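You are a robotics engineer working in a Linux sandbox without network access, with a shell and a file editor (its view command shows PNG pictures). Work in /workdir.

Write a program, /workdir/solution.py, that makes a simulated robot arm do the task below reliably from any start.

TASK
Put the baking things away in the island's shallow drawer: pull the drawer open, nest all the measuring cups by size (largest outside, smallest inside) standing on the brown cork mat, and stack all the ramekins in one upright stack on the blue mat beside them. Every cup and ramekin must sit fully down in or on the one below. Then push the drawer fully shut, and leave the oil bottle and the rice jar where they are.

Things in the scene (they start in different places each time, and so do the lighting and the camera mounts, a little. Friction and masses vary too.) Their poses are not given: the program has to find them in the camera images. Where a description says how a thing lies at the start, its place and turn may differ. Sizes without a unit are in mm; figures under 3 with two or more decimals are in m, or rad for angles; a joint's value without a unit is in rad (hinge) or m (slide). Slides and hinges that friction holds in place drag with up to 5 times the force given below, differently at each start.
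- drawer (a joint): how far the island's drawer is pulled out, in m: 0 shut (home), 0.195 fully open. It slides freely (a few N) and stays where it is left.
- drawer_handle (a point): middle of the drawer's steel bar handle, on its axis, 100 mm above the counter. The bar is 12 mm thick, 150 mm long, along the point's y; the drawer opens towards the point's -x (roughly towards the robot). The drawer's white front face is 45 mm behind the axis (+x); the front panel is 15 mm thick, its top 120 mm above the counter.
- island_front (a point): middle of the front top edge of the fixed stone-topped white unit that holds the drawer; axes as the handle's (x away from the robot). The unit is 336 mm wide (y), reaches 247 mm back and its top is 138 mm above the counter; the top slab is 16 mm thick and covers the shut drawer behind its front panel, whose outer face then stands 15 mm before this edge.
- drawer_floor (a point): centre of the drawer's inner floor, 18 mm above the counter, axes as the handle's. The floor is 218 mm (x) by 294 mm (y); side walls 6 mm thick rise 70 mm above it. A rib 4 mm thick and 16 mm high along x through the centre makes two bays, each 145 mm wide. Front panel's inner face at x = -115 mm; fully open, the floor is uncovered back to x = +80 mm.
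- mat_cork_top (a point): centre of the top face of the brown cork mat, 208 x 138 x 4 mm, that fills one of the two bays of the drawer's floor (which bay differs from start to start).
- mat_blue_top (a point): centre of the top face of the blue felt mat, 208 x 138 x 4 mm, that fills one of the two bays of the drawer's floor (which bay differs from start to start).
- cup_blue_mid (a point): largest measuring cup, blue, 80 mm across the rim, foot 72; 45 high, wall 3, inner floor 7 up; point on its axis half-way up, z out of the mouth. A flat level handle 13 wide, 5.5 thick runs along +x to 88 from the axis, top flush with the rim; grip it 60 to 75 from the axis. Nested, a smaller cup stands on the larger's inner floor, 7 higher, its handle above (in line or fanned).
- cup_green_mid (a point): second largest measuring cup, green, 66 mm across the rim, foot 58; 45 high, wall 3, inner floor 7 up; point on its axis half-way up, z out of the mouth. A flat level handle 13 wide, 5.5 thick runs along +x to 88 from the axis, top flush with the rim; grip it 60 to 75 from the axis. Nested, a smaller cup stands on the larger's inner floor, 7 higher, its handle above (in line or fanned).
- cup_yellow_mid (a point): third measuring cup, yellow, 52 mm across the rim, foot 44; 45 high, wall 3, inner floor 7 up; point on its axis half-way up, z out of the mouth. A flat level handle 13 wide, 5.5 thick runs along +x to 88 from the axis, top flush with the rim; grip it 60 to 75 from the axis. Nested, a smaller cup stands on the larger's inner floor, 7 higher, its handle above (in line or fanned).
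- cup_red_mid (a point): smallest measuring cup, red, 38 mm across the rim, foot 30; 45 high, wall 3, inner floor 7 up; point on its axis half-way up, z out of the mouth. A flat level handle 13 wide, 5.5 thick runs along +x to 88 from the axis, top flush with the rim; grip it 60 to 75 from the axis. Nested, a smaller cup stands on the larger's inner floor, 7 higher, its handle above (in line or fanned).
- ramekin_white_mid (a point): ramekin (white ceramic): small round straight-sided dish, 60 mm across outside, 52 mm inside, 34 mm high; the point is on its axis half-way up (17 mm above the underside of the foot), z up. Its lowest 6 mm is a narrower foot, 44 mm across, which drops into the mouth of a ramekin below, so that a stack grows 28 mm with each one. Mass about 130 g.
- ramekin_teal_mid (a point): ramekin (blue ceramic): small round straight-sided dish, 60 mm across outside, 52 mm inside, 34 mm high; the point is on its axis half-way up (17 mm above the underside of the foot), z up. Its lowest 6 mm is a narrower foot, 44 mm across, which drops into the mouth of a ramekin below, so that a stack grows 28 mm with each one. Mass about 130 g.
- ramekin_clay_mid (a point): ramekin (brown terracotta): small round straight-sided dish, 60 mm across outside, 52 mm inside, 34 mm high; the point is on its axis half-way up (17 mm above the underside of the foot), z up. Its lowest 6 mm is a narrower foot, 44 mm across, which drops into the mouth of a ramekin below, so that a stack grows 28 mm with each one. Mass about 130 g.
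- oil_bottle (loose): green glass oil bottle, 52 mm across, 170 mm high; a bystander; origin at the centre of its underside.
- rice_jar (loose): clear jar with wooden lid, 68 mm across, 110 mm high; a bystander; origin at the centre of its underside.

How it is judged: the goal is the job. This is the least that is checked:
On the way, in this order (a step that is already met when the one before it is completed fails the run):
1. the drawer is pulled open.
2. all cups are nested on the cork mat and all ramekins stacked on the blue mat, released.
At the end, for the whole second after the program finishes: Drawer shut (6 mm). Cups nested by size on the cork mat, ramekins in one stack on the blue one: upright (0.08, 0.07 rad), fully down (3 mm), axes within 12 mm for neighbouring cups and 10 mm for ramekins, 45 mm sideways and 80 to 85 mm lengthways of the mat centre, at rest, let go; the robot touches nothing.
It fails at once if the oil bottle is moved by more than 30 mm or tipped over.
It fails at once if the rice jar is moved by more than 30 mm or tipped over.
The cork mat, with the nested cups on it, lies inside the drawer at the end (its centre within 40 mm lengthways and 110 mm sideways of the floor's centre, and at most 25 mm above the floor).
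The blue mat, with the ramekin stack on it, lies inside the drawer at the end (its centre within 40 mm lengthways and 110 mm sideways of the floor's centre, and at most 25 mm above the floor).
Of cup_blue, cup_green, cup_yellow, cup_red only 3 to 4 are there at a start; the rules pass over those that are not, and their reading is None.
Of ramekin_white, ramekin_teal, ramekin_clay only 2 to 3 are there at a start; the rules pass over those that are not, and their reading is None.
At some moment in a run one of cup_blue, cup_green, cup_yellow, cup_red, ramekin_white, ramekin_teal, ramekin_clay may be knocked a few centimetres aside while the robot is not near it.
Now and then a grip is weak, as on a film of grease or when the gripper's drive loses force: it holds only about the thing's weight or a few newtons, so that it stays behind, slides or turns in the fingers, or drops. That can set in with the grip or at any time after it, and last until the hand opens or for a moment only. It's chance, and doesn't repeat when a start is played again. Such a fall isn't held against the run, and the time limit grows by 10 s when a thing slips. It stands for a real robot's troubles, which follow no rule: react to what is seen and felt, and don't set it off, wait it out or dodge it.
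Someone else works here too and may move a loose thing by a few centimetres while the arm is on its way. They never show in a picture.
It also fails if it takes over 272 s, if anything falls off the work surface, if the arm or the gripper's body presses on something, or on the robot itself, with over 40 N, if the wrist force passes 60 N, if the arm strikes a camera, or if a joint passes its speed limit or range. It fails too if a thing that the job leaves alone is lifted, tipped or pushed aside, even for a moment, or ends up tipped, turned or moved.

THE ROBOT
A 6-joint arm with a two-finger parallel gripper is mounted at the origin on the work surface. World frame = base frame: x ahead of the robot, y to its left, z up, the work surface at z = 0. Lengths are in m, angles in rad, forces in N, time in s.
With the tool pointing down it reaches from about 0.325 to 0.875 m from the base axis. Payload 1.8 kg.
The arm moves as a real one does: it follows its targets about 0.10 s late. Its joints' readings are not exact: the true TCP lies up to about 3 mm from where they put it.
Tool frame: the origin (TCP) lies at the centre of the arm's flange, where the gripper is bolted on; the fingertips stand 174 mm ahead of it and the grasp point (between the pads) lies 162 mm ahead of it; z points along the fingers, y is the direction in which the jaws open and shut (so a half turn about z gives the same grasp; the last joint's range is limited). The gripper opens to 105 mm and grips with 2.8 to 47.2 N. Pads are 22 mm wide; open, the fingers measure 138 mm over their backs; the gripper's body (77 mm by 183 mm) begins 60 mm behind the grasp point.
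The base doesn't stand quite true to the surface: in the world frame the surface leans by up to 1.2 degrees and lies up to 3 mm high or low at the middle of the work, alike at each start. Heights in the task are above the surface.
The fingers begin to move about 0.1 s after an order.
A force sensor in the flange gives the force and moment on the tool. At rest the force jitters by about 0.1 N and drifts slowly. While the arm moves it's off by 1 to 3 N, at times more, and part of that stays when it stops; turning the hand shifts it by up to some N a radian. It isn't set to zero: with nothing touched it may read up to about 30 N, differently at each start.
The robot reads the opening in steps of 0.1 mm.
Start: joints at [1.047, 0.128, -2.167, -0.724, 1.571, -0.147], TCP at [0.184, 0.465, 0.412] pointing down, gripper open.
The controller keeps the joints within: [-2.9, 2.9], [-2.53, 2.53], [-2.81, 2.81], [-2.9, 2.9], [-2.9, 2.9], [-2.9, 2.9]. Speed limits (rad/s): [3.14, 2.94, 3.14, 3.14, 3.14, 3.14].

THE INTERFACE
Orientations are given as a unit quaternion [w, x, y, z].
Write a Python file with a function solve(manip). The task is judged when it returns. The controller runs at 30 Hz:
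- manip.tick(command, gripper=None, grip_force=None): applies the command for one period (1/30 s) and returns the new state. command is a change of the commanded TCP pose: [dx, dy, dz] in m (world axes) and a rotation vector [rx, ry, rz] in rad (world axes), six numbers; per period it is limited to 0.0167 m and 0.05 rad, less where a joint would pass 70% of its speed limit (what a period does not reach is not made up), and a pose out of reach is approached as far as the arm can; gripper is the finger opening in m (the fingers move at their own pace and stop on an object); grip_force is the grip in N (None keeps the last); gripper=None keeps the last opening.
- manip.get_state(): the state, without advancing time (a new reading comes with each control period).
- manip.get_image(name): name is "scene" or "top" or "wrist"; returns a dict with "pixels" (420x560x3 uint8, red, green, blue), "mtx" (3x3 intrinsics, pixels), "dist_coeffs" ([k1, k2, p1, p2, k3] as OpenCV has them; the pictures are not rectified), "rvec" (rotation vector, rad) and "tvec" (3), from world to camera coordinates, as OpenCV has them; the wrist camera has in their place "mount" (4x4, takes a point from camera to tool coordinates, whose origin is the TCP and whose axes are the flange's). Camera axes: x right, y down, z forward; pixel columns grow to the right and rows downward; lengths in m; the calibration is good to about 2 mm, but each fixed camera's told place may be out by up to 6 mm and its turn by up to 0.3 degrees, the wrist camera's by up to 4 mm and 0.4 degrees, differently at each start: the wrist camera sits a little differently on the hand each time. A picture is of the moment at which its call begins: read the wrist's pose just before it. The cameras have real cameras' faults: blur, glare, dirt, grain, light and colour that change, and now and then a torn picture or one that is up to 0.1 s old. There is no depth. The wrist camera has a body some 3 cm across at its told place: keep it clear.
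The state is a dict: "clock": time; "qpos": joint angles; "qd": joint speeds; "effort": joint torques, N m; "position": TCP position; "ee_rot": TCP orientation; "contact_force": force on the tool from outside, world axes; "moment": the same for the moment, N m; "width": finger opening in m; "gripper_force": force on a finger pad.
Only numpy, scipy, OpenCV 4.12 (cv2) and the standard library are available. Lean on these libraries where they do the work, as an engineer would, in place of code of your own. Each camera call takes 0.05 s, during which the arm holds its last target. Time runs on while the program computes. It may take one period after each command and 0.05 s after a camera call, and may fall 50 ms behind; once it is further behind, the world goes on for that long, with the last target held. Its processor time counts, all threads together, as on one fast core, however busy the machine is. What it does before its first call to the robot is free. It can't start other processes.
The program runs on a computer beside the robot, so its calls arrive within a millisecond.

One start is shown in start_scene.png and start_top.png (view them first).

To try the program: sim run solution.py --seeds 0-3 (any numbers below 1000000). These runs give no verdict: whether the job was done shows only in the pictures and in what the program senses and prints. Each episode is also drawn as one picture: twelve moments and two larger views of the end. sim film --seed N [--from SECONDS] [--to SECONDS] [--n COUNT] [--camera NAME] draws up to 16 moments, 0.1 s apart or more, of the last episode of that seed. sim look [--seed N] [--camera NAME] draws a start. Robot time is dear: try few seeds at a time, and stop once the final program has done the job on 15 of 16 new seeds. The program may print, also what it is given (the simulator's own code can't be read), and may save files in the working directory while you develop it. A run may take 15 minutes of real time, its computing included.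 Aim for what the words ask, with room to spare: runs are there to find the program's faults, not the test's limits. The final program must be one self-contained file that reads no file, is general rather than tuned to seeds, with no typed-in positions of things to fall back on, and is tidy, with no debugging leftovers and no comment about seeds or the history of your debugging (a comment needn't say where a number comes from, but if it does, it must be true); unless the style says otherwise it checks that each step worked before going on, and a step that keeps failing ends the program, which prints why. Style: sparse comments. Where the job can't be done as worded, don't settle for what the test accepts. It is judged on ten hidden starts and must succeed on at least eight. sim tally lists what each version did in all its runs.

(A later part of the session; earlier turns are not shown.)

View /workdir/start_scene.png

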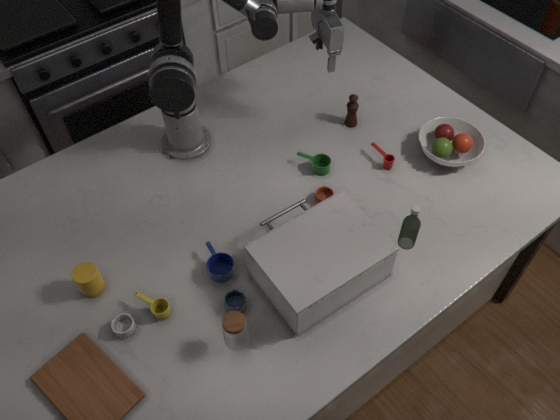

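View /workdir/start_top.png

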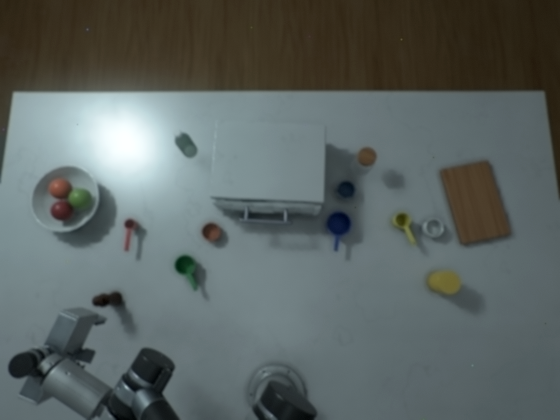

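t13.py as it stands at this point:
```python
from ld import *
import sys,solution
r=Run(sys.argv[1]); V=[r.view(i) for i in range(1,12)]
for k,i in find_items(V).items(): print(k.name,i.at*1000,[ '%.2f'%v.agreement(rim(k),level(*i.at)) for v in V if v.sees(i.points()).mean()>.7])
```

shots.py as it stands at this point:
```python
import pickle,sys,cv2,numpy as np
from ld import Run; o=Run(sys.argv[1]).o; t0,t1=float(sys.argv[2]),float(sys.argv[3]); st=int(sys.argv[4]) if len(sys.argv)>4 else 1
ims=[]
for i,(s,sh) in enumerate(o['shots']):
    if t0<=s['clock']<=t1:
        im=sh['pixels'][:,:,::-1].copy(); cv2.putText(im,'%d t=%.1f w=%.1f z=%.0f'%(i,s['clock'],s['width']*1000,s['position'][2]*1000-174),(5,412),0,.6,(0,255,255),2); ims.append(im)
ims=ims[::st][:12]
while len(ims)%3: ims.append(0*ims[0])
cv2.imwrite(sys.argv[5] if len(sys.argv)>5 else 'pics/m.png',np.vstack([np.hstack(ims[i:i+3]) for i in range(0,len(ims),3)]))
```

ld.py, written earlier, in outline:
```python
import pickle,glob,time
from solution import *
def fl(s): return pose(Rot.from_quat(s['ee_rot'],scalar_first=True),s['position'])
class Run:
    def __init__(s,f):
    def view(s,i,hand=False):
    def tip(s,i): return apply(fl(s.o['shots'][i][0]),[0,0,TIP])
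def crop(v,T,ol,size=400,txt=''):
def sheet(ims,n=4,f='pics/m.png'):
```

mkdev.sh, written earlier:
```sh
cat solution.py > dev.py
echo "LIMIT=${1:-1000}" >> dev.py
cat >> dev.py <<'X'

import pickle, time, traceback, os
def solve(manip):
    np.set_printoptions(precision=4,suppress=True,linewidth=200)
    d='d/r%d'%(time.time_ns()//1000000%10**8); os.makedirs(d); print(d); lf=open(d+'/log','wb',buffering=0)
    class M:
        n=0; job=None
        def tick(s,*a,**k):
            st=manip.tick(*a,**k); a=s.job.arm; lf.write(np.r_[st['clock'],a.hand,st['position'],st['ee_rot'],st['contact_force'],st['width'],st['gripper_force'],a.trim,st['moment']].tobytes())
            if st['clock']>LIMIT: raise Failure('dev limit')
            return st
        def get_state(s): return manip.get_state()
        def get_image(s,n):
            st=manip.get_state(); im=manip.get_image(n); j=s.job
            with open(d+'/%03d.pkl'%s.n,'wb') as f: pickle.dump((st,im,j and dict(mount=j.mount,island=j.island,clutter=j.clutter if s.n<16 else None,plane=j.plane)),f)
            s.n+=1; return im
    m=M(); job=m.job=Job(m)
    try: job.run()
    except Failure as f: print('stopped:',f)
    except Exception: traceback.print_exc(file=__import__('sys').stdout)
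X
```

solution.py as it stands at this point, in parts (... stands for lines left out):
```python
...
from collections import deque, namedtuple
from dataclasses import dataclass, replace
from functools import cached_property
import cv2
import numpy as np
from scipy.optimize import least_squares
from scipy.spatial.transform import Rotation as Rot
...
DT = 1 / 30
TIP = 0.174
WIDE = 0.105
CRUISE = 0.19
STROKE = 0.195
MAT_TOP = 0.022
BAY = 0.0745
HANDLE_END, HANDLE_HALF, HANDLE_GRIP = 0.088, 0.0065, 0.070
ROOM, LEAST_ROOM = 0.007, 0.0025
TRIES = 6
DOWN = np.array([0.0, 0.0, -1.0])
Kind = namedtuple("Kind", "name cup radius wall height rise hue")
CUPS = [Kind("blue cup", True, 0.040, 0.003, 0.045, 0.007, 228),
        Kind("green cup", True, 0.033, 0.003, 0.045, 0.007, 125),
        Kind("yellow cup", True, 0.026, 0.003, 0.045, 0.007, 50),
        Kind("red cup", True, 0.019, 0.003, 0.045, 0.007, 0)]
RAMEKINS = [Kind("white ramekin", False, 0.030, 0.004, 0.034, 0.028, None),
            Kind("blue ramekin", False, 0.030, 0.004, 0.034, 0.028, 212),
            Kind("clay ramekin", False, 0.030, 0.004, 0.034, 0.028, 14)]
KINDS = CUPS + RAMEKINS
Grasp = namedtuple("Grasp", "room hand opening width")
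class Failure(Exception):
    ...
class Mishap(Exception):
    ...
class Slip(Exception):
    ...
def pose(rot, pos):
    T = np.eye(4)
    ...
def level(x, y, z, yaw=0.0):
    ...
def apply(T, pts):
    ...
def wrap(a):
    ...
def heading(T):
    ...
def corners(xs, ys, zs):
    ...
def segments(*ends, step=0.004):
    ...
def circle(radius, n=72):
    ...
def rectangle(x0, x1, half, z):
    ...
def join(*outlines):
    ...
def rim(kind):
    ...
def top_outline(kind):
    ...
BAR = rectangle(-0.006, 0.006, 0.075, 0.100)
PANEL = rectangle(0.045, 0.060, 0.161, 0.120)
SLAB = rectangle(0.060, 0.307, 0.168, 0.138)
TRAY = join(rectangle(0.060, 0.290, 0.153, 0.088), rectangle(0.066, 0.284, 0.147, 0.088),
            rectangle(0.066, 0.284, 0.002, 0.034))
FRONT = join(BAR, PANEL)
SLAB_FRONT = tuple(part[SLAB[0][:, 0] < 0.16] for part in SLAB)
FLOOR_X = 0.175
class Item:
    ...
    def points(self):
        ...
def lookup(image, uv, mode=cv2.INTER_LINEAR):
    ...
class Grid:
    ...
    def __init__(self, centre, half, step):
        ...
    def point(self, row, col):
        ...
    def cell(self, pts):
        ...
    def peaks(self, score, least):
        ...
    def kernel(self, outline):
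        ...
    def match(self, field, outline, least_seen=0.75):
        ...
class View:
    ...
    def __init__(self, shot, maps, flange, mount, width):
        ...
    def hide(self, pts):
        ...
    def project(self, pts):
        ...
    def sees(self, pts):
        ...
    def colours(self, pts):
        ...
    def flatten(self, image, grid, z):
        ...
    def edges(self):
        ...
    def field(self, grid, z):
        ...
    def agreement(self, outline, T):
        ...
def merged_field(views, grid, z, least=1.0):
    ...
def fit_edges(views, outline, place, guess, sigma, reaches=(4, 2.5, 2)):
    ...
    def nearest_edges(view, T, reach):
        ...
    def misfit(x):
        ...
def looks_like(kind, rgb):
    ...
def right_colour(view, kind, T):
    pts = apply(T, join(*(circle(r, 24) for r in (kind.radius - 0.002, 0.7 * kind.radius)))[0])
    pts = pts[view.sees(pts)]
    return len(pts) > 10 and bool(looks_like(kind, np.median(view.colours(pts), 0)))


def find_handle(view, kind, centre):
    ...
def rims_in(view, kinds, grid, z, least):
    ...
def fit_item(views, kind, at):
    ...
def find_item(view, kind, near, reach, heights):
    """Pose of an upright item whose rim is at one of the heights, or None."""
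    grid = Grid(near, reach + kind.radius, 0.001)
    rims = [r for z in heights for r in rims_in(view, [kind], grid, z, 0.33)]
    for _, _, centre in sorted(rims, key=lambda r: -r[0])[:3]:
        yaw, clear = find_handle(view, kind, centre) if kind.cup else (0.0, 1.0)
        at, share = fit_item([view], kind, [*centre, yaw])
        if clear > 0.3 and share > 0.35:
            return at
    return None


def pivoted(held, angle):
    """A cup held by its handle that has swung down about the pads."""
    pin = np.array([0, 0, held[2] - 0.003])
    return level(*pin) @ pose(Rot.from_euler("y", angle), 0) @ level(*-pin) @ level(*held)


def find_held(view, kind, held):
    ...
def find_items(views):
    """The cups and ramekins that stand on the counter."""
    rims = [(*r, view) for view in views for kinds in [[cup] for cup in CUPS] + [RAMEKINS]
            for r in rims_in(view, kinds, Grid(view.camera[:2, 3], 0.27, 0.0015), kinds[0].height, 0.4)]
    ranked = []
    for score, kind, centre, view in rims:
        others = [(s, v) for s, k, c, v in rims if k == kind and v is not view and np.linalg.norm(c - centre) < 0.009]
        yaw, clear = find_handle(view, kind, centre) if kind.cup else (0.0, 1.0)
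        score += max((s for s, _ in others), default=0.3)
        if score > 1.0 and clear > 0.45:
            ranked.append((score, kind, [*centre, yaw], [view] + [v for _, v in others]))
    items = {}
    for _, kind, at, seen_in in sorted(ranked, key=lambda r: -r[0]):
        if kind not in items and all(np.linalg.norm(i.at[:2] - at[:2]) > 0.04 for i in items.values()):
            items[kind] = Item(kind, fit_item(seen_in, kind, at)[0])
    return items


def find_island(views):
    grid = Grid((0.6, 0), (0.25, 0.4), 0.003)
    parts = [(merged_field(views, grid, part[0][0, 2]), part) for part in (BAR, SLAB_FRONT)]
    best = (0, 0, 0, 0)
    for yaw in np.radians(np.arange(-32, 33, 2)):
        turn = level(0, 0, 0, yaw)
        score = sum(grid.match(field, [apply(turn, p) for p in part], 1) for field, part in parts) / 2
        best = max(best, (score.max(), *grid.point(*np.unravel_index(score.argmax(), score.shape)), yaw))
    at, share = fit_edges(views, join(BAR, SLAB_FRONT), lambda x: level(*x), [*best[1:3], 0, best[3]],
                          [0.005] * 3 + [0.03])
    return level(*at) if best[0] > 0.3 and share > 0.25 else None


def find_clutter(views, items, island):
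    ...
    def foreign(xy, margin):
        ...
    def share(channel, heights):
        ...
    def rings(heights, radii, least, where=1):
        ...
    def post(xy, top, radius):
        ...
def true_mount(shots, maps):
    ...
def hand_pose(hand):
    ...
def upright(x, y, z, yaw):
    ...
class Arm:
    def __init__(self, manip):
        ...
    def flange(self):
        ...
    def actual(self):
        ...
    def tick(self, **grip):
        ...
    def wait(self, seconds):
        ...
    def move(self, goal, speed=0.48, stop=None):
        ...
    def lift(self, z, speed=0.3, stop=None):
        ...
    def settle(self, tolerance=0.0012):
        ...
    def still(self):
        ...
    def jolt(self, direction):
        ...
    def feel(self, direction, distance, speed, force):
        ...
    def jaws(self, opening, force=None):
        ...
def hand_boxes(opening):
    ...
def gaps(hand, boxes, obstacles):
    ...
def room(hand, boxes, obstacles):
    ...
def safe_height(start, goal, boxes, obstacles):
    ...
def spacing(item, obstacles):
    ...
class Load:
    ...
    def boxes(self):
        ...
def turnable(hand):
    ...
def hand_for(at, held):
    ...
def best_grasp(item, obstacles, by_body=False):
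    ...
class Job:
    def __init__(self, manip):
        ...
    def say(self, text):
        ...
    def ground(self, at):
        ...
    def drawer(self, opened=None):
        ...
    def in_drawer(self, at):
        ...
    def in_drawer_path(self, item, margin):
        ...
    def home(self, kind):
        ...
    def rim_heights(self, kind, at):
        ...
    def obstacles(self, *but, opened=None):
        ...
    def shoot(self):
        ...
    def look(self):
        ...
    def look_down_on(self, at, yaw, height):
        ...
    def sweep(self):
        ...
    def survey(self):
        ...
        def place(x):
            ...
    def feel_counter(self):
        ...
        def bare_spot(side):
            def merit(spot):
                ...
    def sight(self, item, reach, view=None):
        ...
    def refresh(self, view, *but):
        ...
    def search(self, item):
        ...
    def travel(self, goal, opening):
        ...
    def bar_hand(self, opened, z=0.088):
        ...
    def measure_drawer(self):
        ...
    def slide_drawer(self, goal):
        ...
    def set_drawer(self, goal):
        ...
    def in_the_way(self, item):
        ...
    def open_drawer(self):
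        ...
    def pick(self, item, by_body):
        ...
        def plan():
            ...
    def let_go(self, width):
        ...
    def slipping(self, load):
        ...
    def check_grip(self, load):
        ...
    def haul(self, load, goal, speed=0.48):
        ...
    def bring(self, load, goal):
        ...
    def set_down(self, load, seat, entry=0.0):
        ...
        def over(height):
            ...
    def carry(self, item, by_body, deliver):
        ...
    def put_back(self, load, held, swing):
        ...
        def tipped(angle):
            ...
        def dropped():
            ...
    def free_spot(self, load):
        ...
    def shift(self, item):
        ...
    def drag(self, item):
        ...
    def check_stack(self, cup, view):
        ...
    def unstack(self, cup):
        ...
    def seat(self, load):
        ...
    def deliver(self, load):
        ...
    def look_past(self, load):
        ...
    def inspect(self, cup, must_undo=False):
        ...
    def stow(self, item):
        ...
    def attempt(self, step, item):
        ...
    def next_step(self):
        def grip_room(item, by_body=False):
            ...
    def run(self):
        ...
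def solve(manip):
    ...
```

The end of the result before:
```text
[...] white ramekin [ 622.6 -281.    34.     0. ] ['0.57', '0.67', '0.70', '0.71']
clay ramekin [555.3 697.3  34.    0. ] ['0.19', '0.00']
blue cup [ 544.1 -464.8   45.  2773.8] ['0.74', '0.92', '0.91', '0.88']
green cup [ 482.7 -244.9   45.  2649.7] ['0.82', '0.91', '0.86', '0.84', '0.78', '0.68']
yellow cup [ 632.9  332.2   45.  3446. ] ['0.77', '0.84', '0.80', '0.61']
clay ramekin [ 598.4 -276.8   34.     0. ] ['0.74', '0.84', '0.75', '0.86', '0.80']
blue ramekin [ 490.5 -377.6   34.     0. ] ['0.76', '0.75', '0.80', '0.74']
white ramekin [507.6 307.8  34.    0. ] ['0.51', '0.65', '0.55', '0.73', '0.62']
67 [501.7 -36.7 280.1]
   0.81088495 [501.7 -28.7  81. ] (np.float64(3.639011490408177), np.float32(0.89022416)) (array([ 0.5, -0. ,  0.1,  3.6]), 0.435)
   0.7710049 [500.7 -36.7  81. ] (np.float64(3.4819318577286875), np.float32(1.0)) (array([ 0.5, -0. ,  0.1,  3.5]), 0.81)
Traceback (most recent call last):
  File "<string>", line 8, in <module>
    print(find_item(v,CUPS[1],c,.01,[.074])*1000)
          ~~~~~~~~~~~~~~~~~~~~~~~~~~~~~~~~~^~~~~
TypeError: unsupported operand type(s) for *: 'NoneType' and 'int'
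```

```bash
cd /workdir; python3 - <<'E'
exec(open('ed.py').read())
rep("(kind.radius - 0.002, 0.7 * kind.radius)","(kind.radius - 0.0015, kind.radius - 0.004)")
between("    for _, _, centre in sorted(rims","def pivoted",'''    best = (0.0, None)
    for score, _, centre in sorted(rims, key=lambda r: -r[0])[:3]:
        yaw, clear = find_handle(view, kind, centre) if kind.cup else (0.0, 1.0)
        at, share = fit_item([view], kind, [*centre, yaw])
        if clear > 0.3 and share > 0.35 and score + share > best[0]:
            best = (score + share, at)
    return best[1]


''')
between("    ranked = []","def find_island",'''    ranked = []
    for score, kind, centre, view in rims:
        others = [(s, v) for s, k, c, v in rims if k == kind and v is not view and np.linalg.norm(c - centre) < 0.009]
        score += max((s for s, _ in others), default=-1)
        if score > 1.0:
            yaw, clear = find_handle(view, kind, centre) if kind.cup else (0.0, 1.0)
            if clear > 0.45:
                ranked.append((score, kind, [*centre, yaw], [view] + [v for _, v in others]))
    items = {}
    for _, kind, at, seen_in in sorted(ranked, key=lambda r: -r[0]):
        if kind not in items and all(np.linalg.norm(i.at[:2] - at[:2]) > 0.04 for i in items.values()):
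            at, _ = fit_item(seen_in, kind, at)
            if sum(view.agreement(rim(kind), level(*at)) > 0.42 for view in views) >= 2:
                items[kind] = Item(kind, at)
    return items


''')
save()
E
python3 t13.py d/r18781613; python3 t13.py d/r18781959 | tail -3;  python3 t8.py 2>&1 | head -12; sh mkdev.sh; time sim run dev.py --seeds 4-7
```

```text
red cup [ 560.2  456.3   45.  3007.7] ['0.89', '0.86', '0.88', '0.76']
blue cup [ 511.6  336.3   45.  3743.4] ['0.81', '0.89', '0.83', '0.91', '0.74']
green cup [ 489.3 -278.7   45.  3191. ] ['0.77', '0.88', '0.84', '0.87', '0.85']
yellow cup [ 531.5 -381.1   45.  3023.9] ['0.82', '0.85', '0.83', '0.84', '0.80']
blue ramekin [ 464.1 -515.8   34.     0. ] ['0.67', '0.82', '0.88', '0.80']
white ramekin [ 622.6 -281.    34.     0. ] ['0.57', '0.67', '0.70', '0.71']
clay ramekin [ 598.4 -276.8   34.     0. ] ['0.74', '0.84', '0.75', '0.86', '0.80']
blue ramekin [ 490.5 -377.6   34.     0. ] ['0.76', '0.75', '0.80', '0.74']
white ramekin [507.6 307.8  34.    0. ] ['0.51', '0.65', '0.55', '0.73', '0.62']
d/q_1799216791642058414.pkl [0.93 2.25 0.6 ] 0.8916666666666667
   clay ramekin [ 375.11 -335.47   34.      0.  ]
   red cup [ 438.06 -213.32   45.    160.55]
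   yellow cup [ 540.03 -294.44   45.    222.62]
   green cup [510.7  492.37  45.   216.62]
   blue ramekin [ 553.9 -186.9   34.     0. ]
   white ramekin [472.01 363.4   34.     0.  ]
   blue cup [364.05 239.49  45.   154.48]
  island [530.21  26.97   1.65] 0.1087604318570459 2.521190643310547 1.1466877460479736
2.6477932929992676
Traceback (most recent call last):
  File "/workdir/t8.py", line 24, in <module>
seed 4: ran (146.17 s, 2.62 s of it while the program computed)
  peaks (forces smoothed over 0.04 s; joint_speed as a share of its limit): {'wrist_N': 32.41, 'joint_speed': 0.52}
  printed:
    d/r19212868
      15.2 s  found red cup, blue cup, green cup, yellow cup, blue ramekin, white ramekin
      33.1 s  plane [ 5.5079 -2.6415 -2.5127]
      48.0 s  drawer is 194.2 mm out 195.0
      53.6 s  seat room 17.8 off 0.00
      61.3 s  blue ramekin is put away; seen-felt [  -0.4    0.1    0.  -845.2] below None (array([0.4, 0.2, 0.6]), array([ -0.2,   0.3,  20.2, 837.8]))
      69.2 s  check blue ramekin [1.5353 0.385  0.     0.    ]
      69.2 s  seat room 8.8 off 0.00
      74.2 s  white ramekin is put away; seen-felt [  -0.7    0.     0.  -431. ] below [ 0.5  0.6 27.4  0. ] (array([ 1.3,  0.5, -0.6]), array([ -0.2,   0.3,  20.2, 423.7]))
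      79.1 s  seat room 8.9 off 0.35
      86.1 s  blue cup is put away; seen-felt [-0.4 -0.2  0.  -4.9] below None (array([ 0.6,  0.5, -0.3]), array([  70.9,    0.2,   10.8, 3140.1]))
      93.2 s  check blue cup [1.2252 0.7093 0.     8.8687]
      93.2 s  seat room 9.9 off -0.35
      98.5 s  green cup is put away; seen-felt [-0.8  0.6  0.  -0.9] below [  -0.4    0.3    7.1 -685.9] (array([0.9, 0.1, 0. ]), array([  69.8,    0.2,   10.2, 3145.9]))
     103.7 s  SLIP (array([0.0707, 0.    , 0.0107, 3.1422]), np.float64(0.10000000000000003)) held [ 0.0707 -0.      0.0107  3.1422] width 0.01258 was 0.01258 force 34.999850392341614
     104.8 s  the yellow cup slipped
     110.7 s  check green cup [ 1.3229 -0.5355  0.     -3.4108]
     110.7 s  seat room 9.8 off 0.35
     115.9 s  yellow cup is put away; seen-felt [-0.5 -0.3  0.   4.2] below [ -0.2   0.7   7.1 672.6] (array([0.8, 0.7, 0.2]), array([  70.5,   -0.3,   10.7, 3126.8]))
     124.7 s  check yellow cup [ -1.0765   0.8594   0.     -10.5375]
     124.7 s  seat room 9.6 off -0.35
     129.9 s  red cup is put away; seen-felt [-0.5  0.2  0.  19.2] below [  -0.5    0.7    6.6 -669.5] (array([ 0.5,  0.3, -0.6]), array([  70.9,    0.5,   11. , 3142.5]))
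     131.1 s  check red cup [ 0.1326 -0.0856  0.      2.8697]
     132.7 s  check white ramekin [0.0971 0.1979 0.     0.    ]
     144.8 s  drawer is -0.7 mm out 0.0
     144.8 s  done
seed 5: ran (143.86 s, 2.81 s of it while the program computed)
  peaks (forces smoothed over 0.04 s; joint_speed as a share of its limit): {'wrist_N': 28.42, 'joint_speed': 0.55}; upsets: ['ramekin_clay knocked at 56.1 s']
  printed:
    d/r19212804
      15.2 s  found red cup, blue cup, white ramekin, clay ramekin, green cup, yellow cup
      32.5 s  plane [ 4.8866 -1.9827 -2.1759]
      46.7 s  drawer is 193.0 mm out 195.0
      52.6 s  seat room 17.8 off 0.00
      60.2 s  white ramekin is put away; seen-felt [  -1.1   -0.6    0.  1285.6] below None (array([-0.4, -0.1,  0.5]), array([   -1. ,    -0.1,    20.2, -1017.7]))
      69.5 s  check white ramekin [ 2.74   -0.5517  0.      0.    ]
      69.5 s  seat room 9.5 off 0.00
      74.7 s  clay ramekin is put away; seen-felt [ -1.1  -0.5   0.  -74.3] below [-0.2 -0.2 27.3  0. ] (array([ 0.6,  0.4, -0.8]), array([ -0.9,  -0. ,  20.1, 342.2]))
      80.5 s  seat room 8.9 off 0.35
      86.5 s  blue cup is put away; seen-felt [-0.4  0.5  0.   6. ] below None (array([0.5, 0. , 0.1]), array([  70.3,   -0.1,   10.8, 3143.1]))
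      94.5 s  check blue cup [ 2.0075 -0.5085  0.      0.2782]
      94.5 s  seat room 11.3 off -0.35
     100.0 s  green cup is put away; seen-felt [-0.8  0.1  0.  -0.4] below [   0.1   -0.2    6.5 -702.4] (array([ 0.8, -0.2, -0.4]), array([  70.4,   -0.2,   10.7, 3135. ]))
     108.8 s  check green cup [ 2.6441 -0.8367  0.      7.9534]
     108.8 s  seat room 9.5 off 0.35
     113.8 s  yellow cup is put away; seen-felt [-0.4  0.1  0.   8.2] below [ -0.1   0.5   7.  687.4] (array([0.2, 0.4, 0.3]), array([  69.7,   -0.4,    9.8, 3127.1]))
     122.5 s  check yellow cup [ -1.7913   1.1145   0.     -14.5557]
     122.5 s  seat room 9.8 off -0.35
     127.5 s  red cup is put away; seen-felt [  4.3   4.    0.  115.1] below [   5.     3.9    7.1 -574.5] (array([ 0.6, -0.1,  0.2]), array([  69.9,   -0.1,   10.2, 3137.5]))
     128.5 s  check red cup [  -5.0562   -7.0957    0.     -159.3772]
     130.2 s  check clay ramekin [ 0.2572 -0.0437  0.      0.    ]
     142.5 s  drawer is -1.8 mm out 0.0
     142.5 s  done
seed 6: ran (155.8 s, 2.62 s of it while the program computed)
  peaks (forces smoothed over 0.04 s; joint_speed as a share of its limit): {'wrist_N': 28.36, 'joint_speed': 0.48}; upsets: ['cup_blue knocked at 19.8 s']
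  printed:
    d/r19212724
      15.2 s  found red cup, blue cup, yellow cup, green cup, clay ramekin, white ramekin
      32.4 s  plane [ 4.9438 -2.1525 -2.1573]
      41.9 s  moved the green cup out of the way (array([-0. ,  0.1, -0.4]), array([  70.8,    0.1,   10.7, 3139.3]))
      55.8 s  drawer is 195.6 mm out 195.0
      60.9 s  SLIP (array([-0.0002,  0.0004,  0.0082,  0.4599]), 0.0) held [-0.0003  0.      0.0202  0.4599] width 0.058311999999999996 was 0.058904 force 9.439256436744472
      61.8 s  the clay ramekin slipped
      65.9 s  seat room 19.2 off 0.00
      72.9 s  clay ramekin is put away; seen-felt [  -0.7   -0.4    0.  -361. ] below None (array([0.3, 0.1, 0.1]), array([ -0.3,   0.8,  20.2, 458. ]))
      80.2 s  check clay ramekin [1.3164 0.9887 0.     0.    ]
      80.2 s  seat room 8.7 off 0.00
      85.5 s  white ramekin is put away; seen-felt [  -0.7   -0.3    0.  -459.4] below [ 0.1  0.1 27.8  0. ] (array([ 0.6,  0.5, -0.2]), array([ -0.5,   0.7,  20.3, 556.3]))
      91.8 s  seat room 9.7 off 0.35
      99.2 s  blue cup is put away; seen-felt [-0.6  0.   0.  -1.2] below None (array([0.6, 0. , 0.6]), array([  69.8,    0.3,   10. , 3134.3]))
     106.9 s  check blue cup [1.4046 0.5605 0.     6.0341]
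     106.9 s  seat room 13.0 off -0.35
     112.3 s  green cup is put away; seen-felt [-0.8  0.3  0.  -3.4] below [   0.1    0.8    5.6 -704.7] (array([ 0.8,  0.4, -1.3]), array([  75. ,    0.2,   10.2, 3136.9]))
     120.9 s  check green cup [1.4688 0.5744 0.     1.966 ]
     120.9 s  seat room 11.5 off 0.35
     126.0 s  yellow cup is put away; seen-felt [-1.2  0.2  0.   6.5] below [ -0.2   0.1   7.6 701.7] (array([ 0.9, -0.1,  0.7]), array([  71.2,    0.2,   10.8, 3128. ]))
     134.5 s  check yellow cup [ -1.2294   0.6828   0.     -14.8041]
     134.5 s  seat room 10.2 off -0.35
     139.7 s  red cup is put away; seen-felt [-0.6  0.4  0.   1.1] below [  -0.7    0.4    7.2 -688.9] (array([ 0.3, -0.1,  0.1]), array([  71. ,    0.5,   10.9, 3137.3]))
     140.7 s  check red cup [ 0.0025 -0.2205  0.     -1.9586]
     142.4 s  check white ramekin [-0.0038  0.2265  0.      0.    ]
     154.4 s  drawer is -0.1 mm out 0.0
     154.4 s  done
seed 7: ran (150.32 s, 2.23 s of it while the program computed)
  peaks (forces smoothed over 0.04 s; joint_speed as a share of its limit): {'wrist_N': 31.43, 'joint_speed': 0.56}; upsets: ['cup_red knocked at 30.2 s']
  printed:
    d/r19212995
      15.2 s  found red cup, clay ramekin, blue cup, green cup, blue ramekin
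      31.9 s  plane [ 4.9969 -2.3737 -2.1591]
      39.6 s  moved the clay ramekin out of the way (array([ 0.6,  0.6, -0.1]), array([  -0.5,    0.3,   20.2, -321.9]))
      53.3 s  drawer is 193.7 mm out 195.0
      58.8 s  seat room 18.5 off 0.00
      66.1 s  clay ramekin is put away; seen-felt [  -0.7    0.2    0.  1531.2] below None (array([-0.8,  0.1,  0.1]), array([   -1.2,     0.3,    20.2, -1478.3]))
      75.7 s  check clay ramekin [ 1.2043 -0.4884  0.      0.    ]
      75.7 s  seat room 9.3 off 0.00
      80.6 s  blue ramekin is put away; seen-felt [   -1.      0.      0.  -1023.8] below [-0.1  0.4 28.1  0. ] (array([ 0.8,  0.4, -0. ]), array([  -0.2,    0.2,   20.3, 1076.6]))
      85.3 s  seat room 8.8 off 0.35
      88.3 s  SLIP (array([0.0707, 0.0003, 0.0109, 3.1461]), np.float64(0.12000000000000005)) held [0.0707 0.0003 0.0109 3.1461] width 0.01258 was 0.01258 force 34.99961256980896
      97.1 s  the blue cup slipped
     100.9 s  seat room 9.1 off 0.35
     108.2 s  blue cup is put away; seen-felt [-0.8 -0.4  0.   0.9] below None (array([ 0.7,  0. , -0.2]), array([  70.4,   -0.1,   10.6, 3135.1]))
     115.5 s  check blue cup [ 0.954   0.181   0.     -0.1256]
     115.5 s  seat room 10.7 off -0.35
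     120.8 s  green cup is put away; seen-felt [-1.   0.2  0.  -4.7] below [  -0.2   -0.1    7.1 -691.7] (array([ 0.7, -0.3,  0.2]), array([  70.8,    0.1,   10.7, 3142.1]))
     128.4 s  check green cup [ 1.0585 -0.4086  0.      1.5145]
     128.4 s  seat room 10.3 off 0.35
     134.3 s  red cup is put away; seen-felt [  2.8   0.5   0.  -11.1] below [  2.7   1.    7.1 686.1] (array([ 0.5,  0.3, -0.2]), array([  70.6,    0.2,   10.7, 3151.5]))
     135.2 s  check red cup [-3.2379 -0.8442  0.     -4.7707]
     136.9 s  check blue ramekin [0.3633 0.0093 0.     0.    ]
     149.0 s  drawer is -1.3 mm out 0.0
     149.0 s  done
seed 4 drawn, picture: /workdir/pics/film_35_4.png
seed 5 drawn, picture: /workdir/pics/film_35_5.png
seed 6 drawn, picture: /workdir/pics/film_35_6.png
seed 7 drawn, picture: /workdir/pics/film_35_7.png
4 run

real	6m39.532s
user	0m0.077s
sys	0m0.018s
```

View /workdir/pics/film_35_7.png

```bash
cd /workdir; python3 shots.py d/r19212995 84.5 99 1;  python3 shots.py d/r19212804 122 143 1 pics/m2.png; python3 -c "
from ld import *
r=Run('d/r19212995'); trace(r,85.3,90,3)"
```

View /workdir/pics/m.png

View /workdir/pics/m2.png

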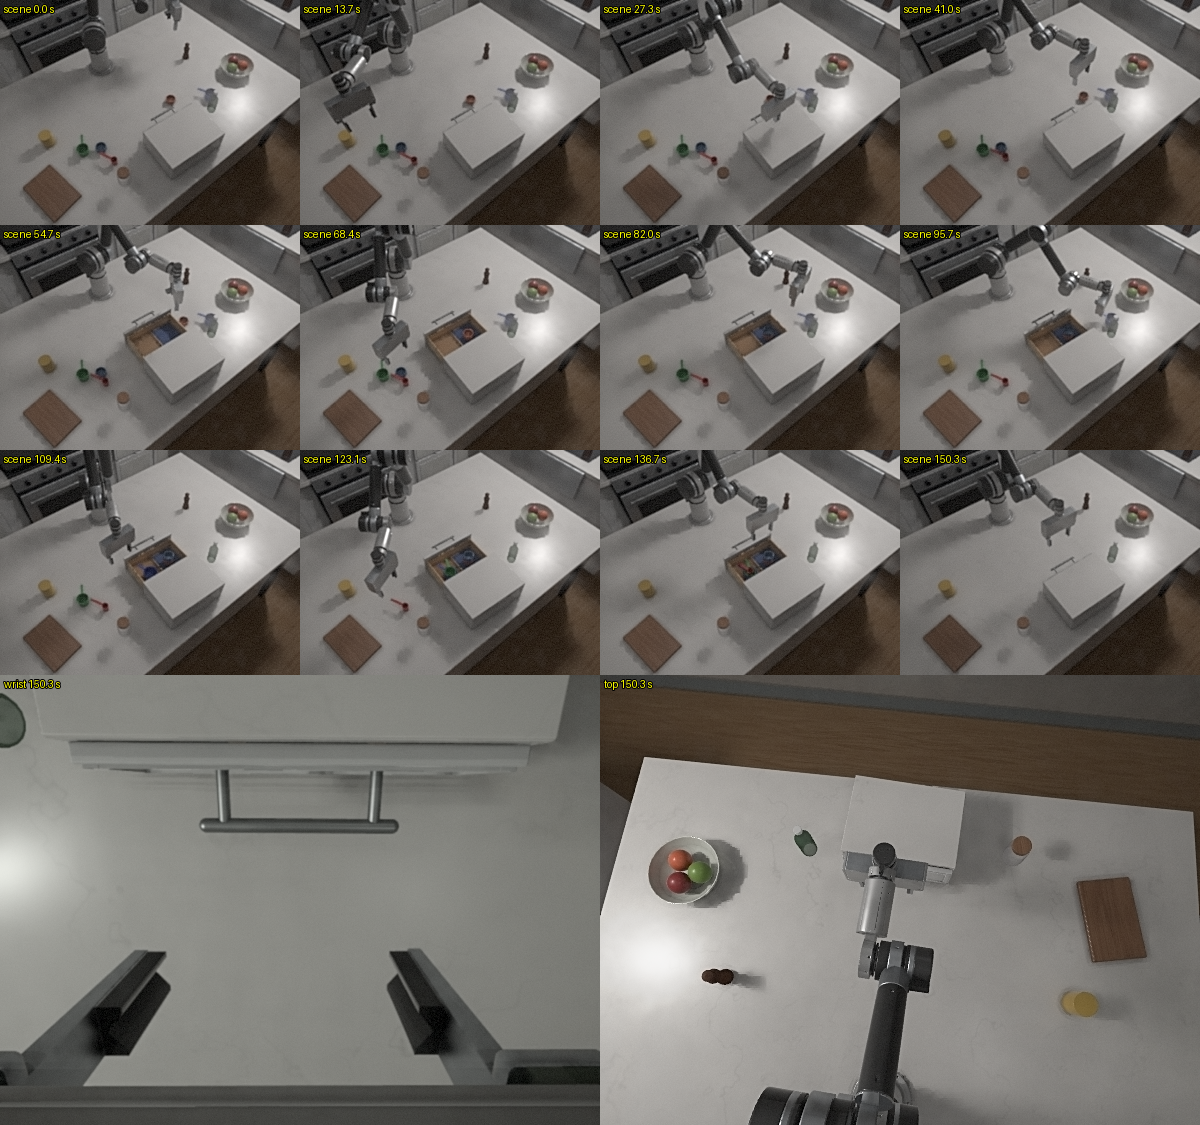

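```text
85.33 [593.  358.9  46.7] err [1.1 0.5 0.7] F [0. 0. 0.] w 12.6 35.0 trim [0. 0. 0.]
85.47 [593.  358.9  47.7] err [0.8 0.4 0.6] F [ 0.3  0.  -0.3] w 12.6 35.0 trim [0. 0. 0.]
85.58 [593.  358.9  53.5] err [ 0.1  0.1 -5.5] F [ 0.1  0.1 -0.9] w 12.6 35.0 trim [0. 0. 0.]
85.67 [593.  358.9  66.2] err [ -0.4  -0.2 -13.5] F [ 0.6 -0.1 -1.3] w 12.6 35.0 trim [0. 0. 0.]
85.78 [593.  358.9  85.3] err [ -0.4  -0.2 -19.2] F [-0.1 -0.2 -1.8] w 12.6 35.0 trim [0. 0. 0.]
85.88 [593.  358.9 108.7] err [ -1.1  -0.5 -23.1] F [ 1.  -0.1 -1. ] w 12.6 35.0 trim [0. 0. 0.]
85.97 [593.  358.9 133.2] err [ -1.6  -0.7 -24.2] F [ 0.1  0.6 -0.9] w 12.6 35.0 trim [0. 0. 0.]
86.08 [593.  358.9 155.5] err [ -1.   -0.4 -20.9] F [ 0.3  0.1 -0.8] w 12.6 35.0 trim [0. 0. 0.]
86.17 [593.  358.9 172.6] err [ -0.6  -0.2 -14.8] F [ 1.3 -0.2 -1.6] w 12.6 35.0 trim [0. 0. 0.]
86.28 [593.  358.9 183. ] err [-0.3 -0.1 -7.5] F [ 0.4  0.2 -0.3] w 12.6 35.0 trim [0. 0. 0.]
86.38 [593.  358.9 186.8] err [-0.1 -0.  -0.9] F [ 0.4 -0.1 -0.5] w 12.6 35.0 trim [0. 0. 0.]
86.53 [593.  358.9 187.2] err [-0.1  0.   1.4] F [ 0.2  0.2 -1.4] w 12.6 35.0 trim [0. 0. 0.]
86.62 [592.8 357.  187.2] err [0.1 1.9 1.4] F [ 0.3  0.3 -1.6] w 12.6 35.0 trim [0. 0. 0.]
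86.72 [591.8 349.6 187.2] err [2.  7.8 1.5] F [-0.2  0.5 -0.7] w 12.6 35.0 trim [0. 0. 0.]
86.83 [589.8 334.4 187.2] err [ 3.1 15.  -0. ] F [-0.1  1.2  0.1] w 12.9 8.8 trim [0. 0. 0.]
86.92 [586.6 310.6 187.2] err [ 3.5 22.7 -1. ] F [-0.5  1.2 -0.6] w 12.6 35.0 trim [0. 0. 0.]
87.03 [582.4 278.4 187.2] err [ 4.8 30.9 -0.4] F [ 0.5  1.2 -0.8] w 12.6 35.0 trim [0. 0. 0.]
87.12 [577.2 239.1 187.2] err [ 5.9 37.8  0.1] F [ 0.6  0.4 -1.3] w 12.6 35.0 trim [0. 0. 0.]
87.22 [571.3 194.8 187.2] err [ 6.8 42.9  0.6] F [ 1.3  0.8 -0.1] w 12.6 35.0 trim [0. 0. 0.]
87.33 [565.  147.7 187.2] err [ 7.4 45.5  1.2] F [-0.1  0.5 -1.1] w 12.6 35.0 trim [0. 0. 0.]
87.42 [558.8 100.6 187.2] err [ 7.7 45.5  1.7] F [ 0.6 -0.3 -0.5] w 12.6 35.0 trim [0. 0. 0.]
87.53 [552.9  56.2 187.2] err [ 7.5 42.9  2.1] F [-0.2  0.8  0.3] w 12.6 35.0 trim [0. 0. 0.]
87.62 [547.7  17.  187.2] err [ 6.9 37.9  2.4] F [ 0.9  0.2 -0.2] w 12.6 35.0 trim [0. 0. 0.]
87.72 [543.4 -15.2 187.2] err [ 5.9 31.   2.4] F [ 0.3 -0.7 -1.2] w 12.6 35.0 trim [0. 0. 0.]
87.83 [540.3 -39.1 187.2] err [ 4.7 22.7  2.2] F [ 0.9 -2.5 -1.5] w 12.6 35.0 trim [0. 0. 0.]
87.92 [538.3 -54.2 187.2] err [ 3.4 14.1  1.9] F [ 0.4 -1.  -0.6] w 12.6 35.0 trim [0. 0. 0.]
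88.03 [537.3 -61.6 187.2] err [2.3 6.5 1.7] F [ 0.3 -1.3 -0.2] w 12.6 35.0 trim [0. 0. 0.]
88.12 [537.  -63.5 187.2] err [1.2 1.4 1.3] F [ 0.1 -0.8 -1. ] w 12.6 35.0 trim [0. 0. 0.]
88.28 [537.  -63.5 187.2] err [0.6 0.2 0.9] F [ 0.5 -0.3 -0.5] w 12.6 35.0 trim [0. 0. 0.]
88.42 [537.  -63.5 187.4] err [0.5 0.2 0.5] F [ 0.3 -0.8 -0.4] w 12.4 45.0 trim [0. 0. 0.]
88.53 [537.  -63.5 195.1] err [ 0.6  0.2 -6.1] F [ 0.4 -0.6 -1. ] w 12.4 45.0 trim [0. 0. 0.]
88.62 [537.  -63.5 199.7] err [-2.3  0.9 -7.1] F [ 0.3  0.4 -2. ] w 12.4 45.0 trim [0. 0. 0.]
88.72 [537.1 -63.5 199.7] err [-1.1  0.7  0.4] F [ 1.2 -0.1 -0.7] w 12.4 45.0 trim [0. 0. 0.]
88.83 [537.1 -63.1 199.7] err [-0.2  0.1  2.2] F [ 0.  -0.3 -1.2] w 12.4 45.0 trim [0. 0. 0.]
88.92 [537.3 -62.  199.7] err [-0.2 -1.1  2.4] F [-0.4 -0.8 -1.2] w 12.4 45.0 trim [0. 0. 0.]
89.03 [537.6 -60.  199.7] err [-0.1 -3.1  2.7] F [-0.3 -0.8 -0.9] w 12.4 45.0 trim [0. 0. 0.]
89.12 [538.  -56.9 199.7] err [-0.3 -6.1  3. ] F [-0.3 -0.7 -0.9] w 12.4 45.0 trim [0. 0. 0.]
89.22 [538.6 -52.5 199.7] err [-0.3 -7.2  3.2] F [ 0.  -1.2  0.1] w 12.4 45.0 trim [0. 0. 0.]
89.33 [539.4 -46.7 199.7] err [-0.3 -7.3  2.6] F [-0.3 -0.3 -0.3] w 12.4 45.0 trim [0. 0. 0.]
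89.42 [540.5 -39.5 199.7] err [-0.5 -7.5  1.6] F [-0.1 -1.4 -1. ] w 12.4 45.0 trim [0. 0. 0.]
89.53 [541.7 -30.7 199.7] err [-0.7 -8.2  1.1] F [-0.5 -1.4 -0.5] w 12.4 45.0 trim [0. 0. 0.]
89.62 [543.2 -20.5 199.7] err [-0.8 -9.2  1. ] F [-0.1 -0.7 -0.6] w 12.4 45.0 trim [0. 0. 0.]
89.72 [544.8  -8.8 199.7] err [ -1.  -10.3   1. ] F [ 0.8 -1.1 -0.2] w 12.4 45.0 trim [0. 0. 0.]
89.83 [546.7   4.3 199.7] err [ -1.2 -11.5   1. ] F [ 0.1 -1.6 -0.6] w 12.4 45.0 trim [0. 0. 0.]
89.92 [548.8  18.8 199.7] err [ -1.4 -12.7   1. ] F [ 0.7 -0.9 -0.7] w 12.4 45.0 trim [0. 0. 0.]
```

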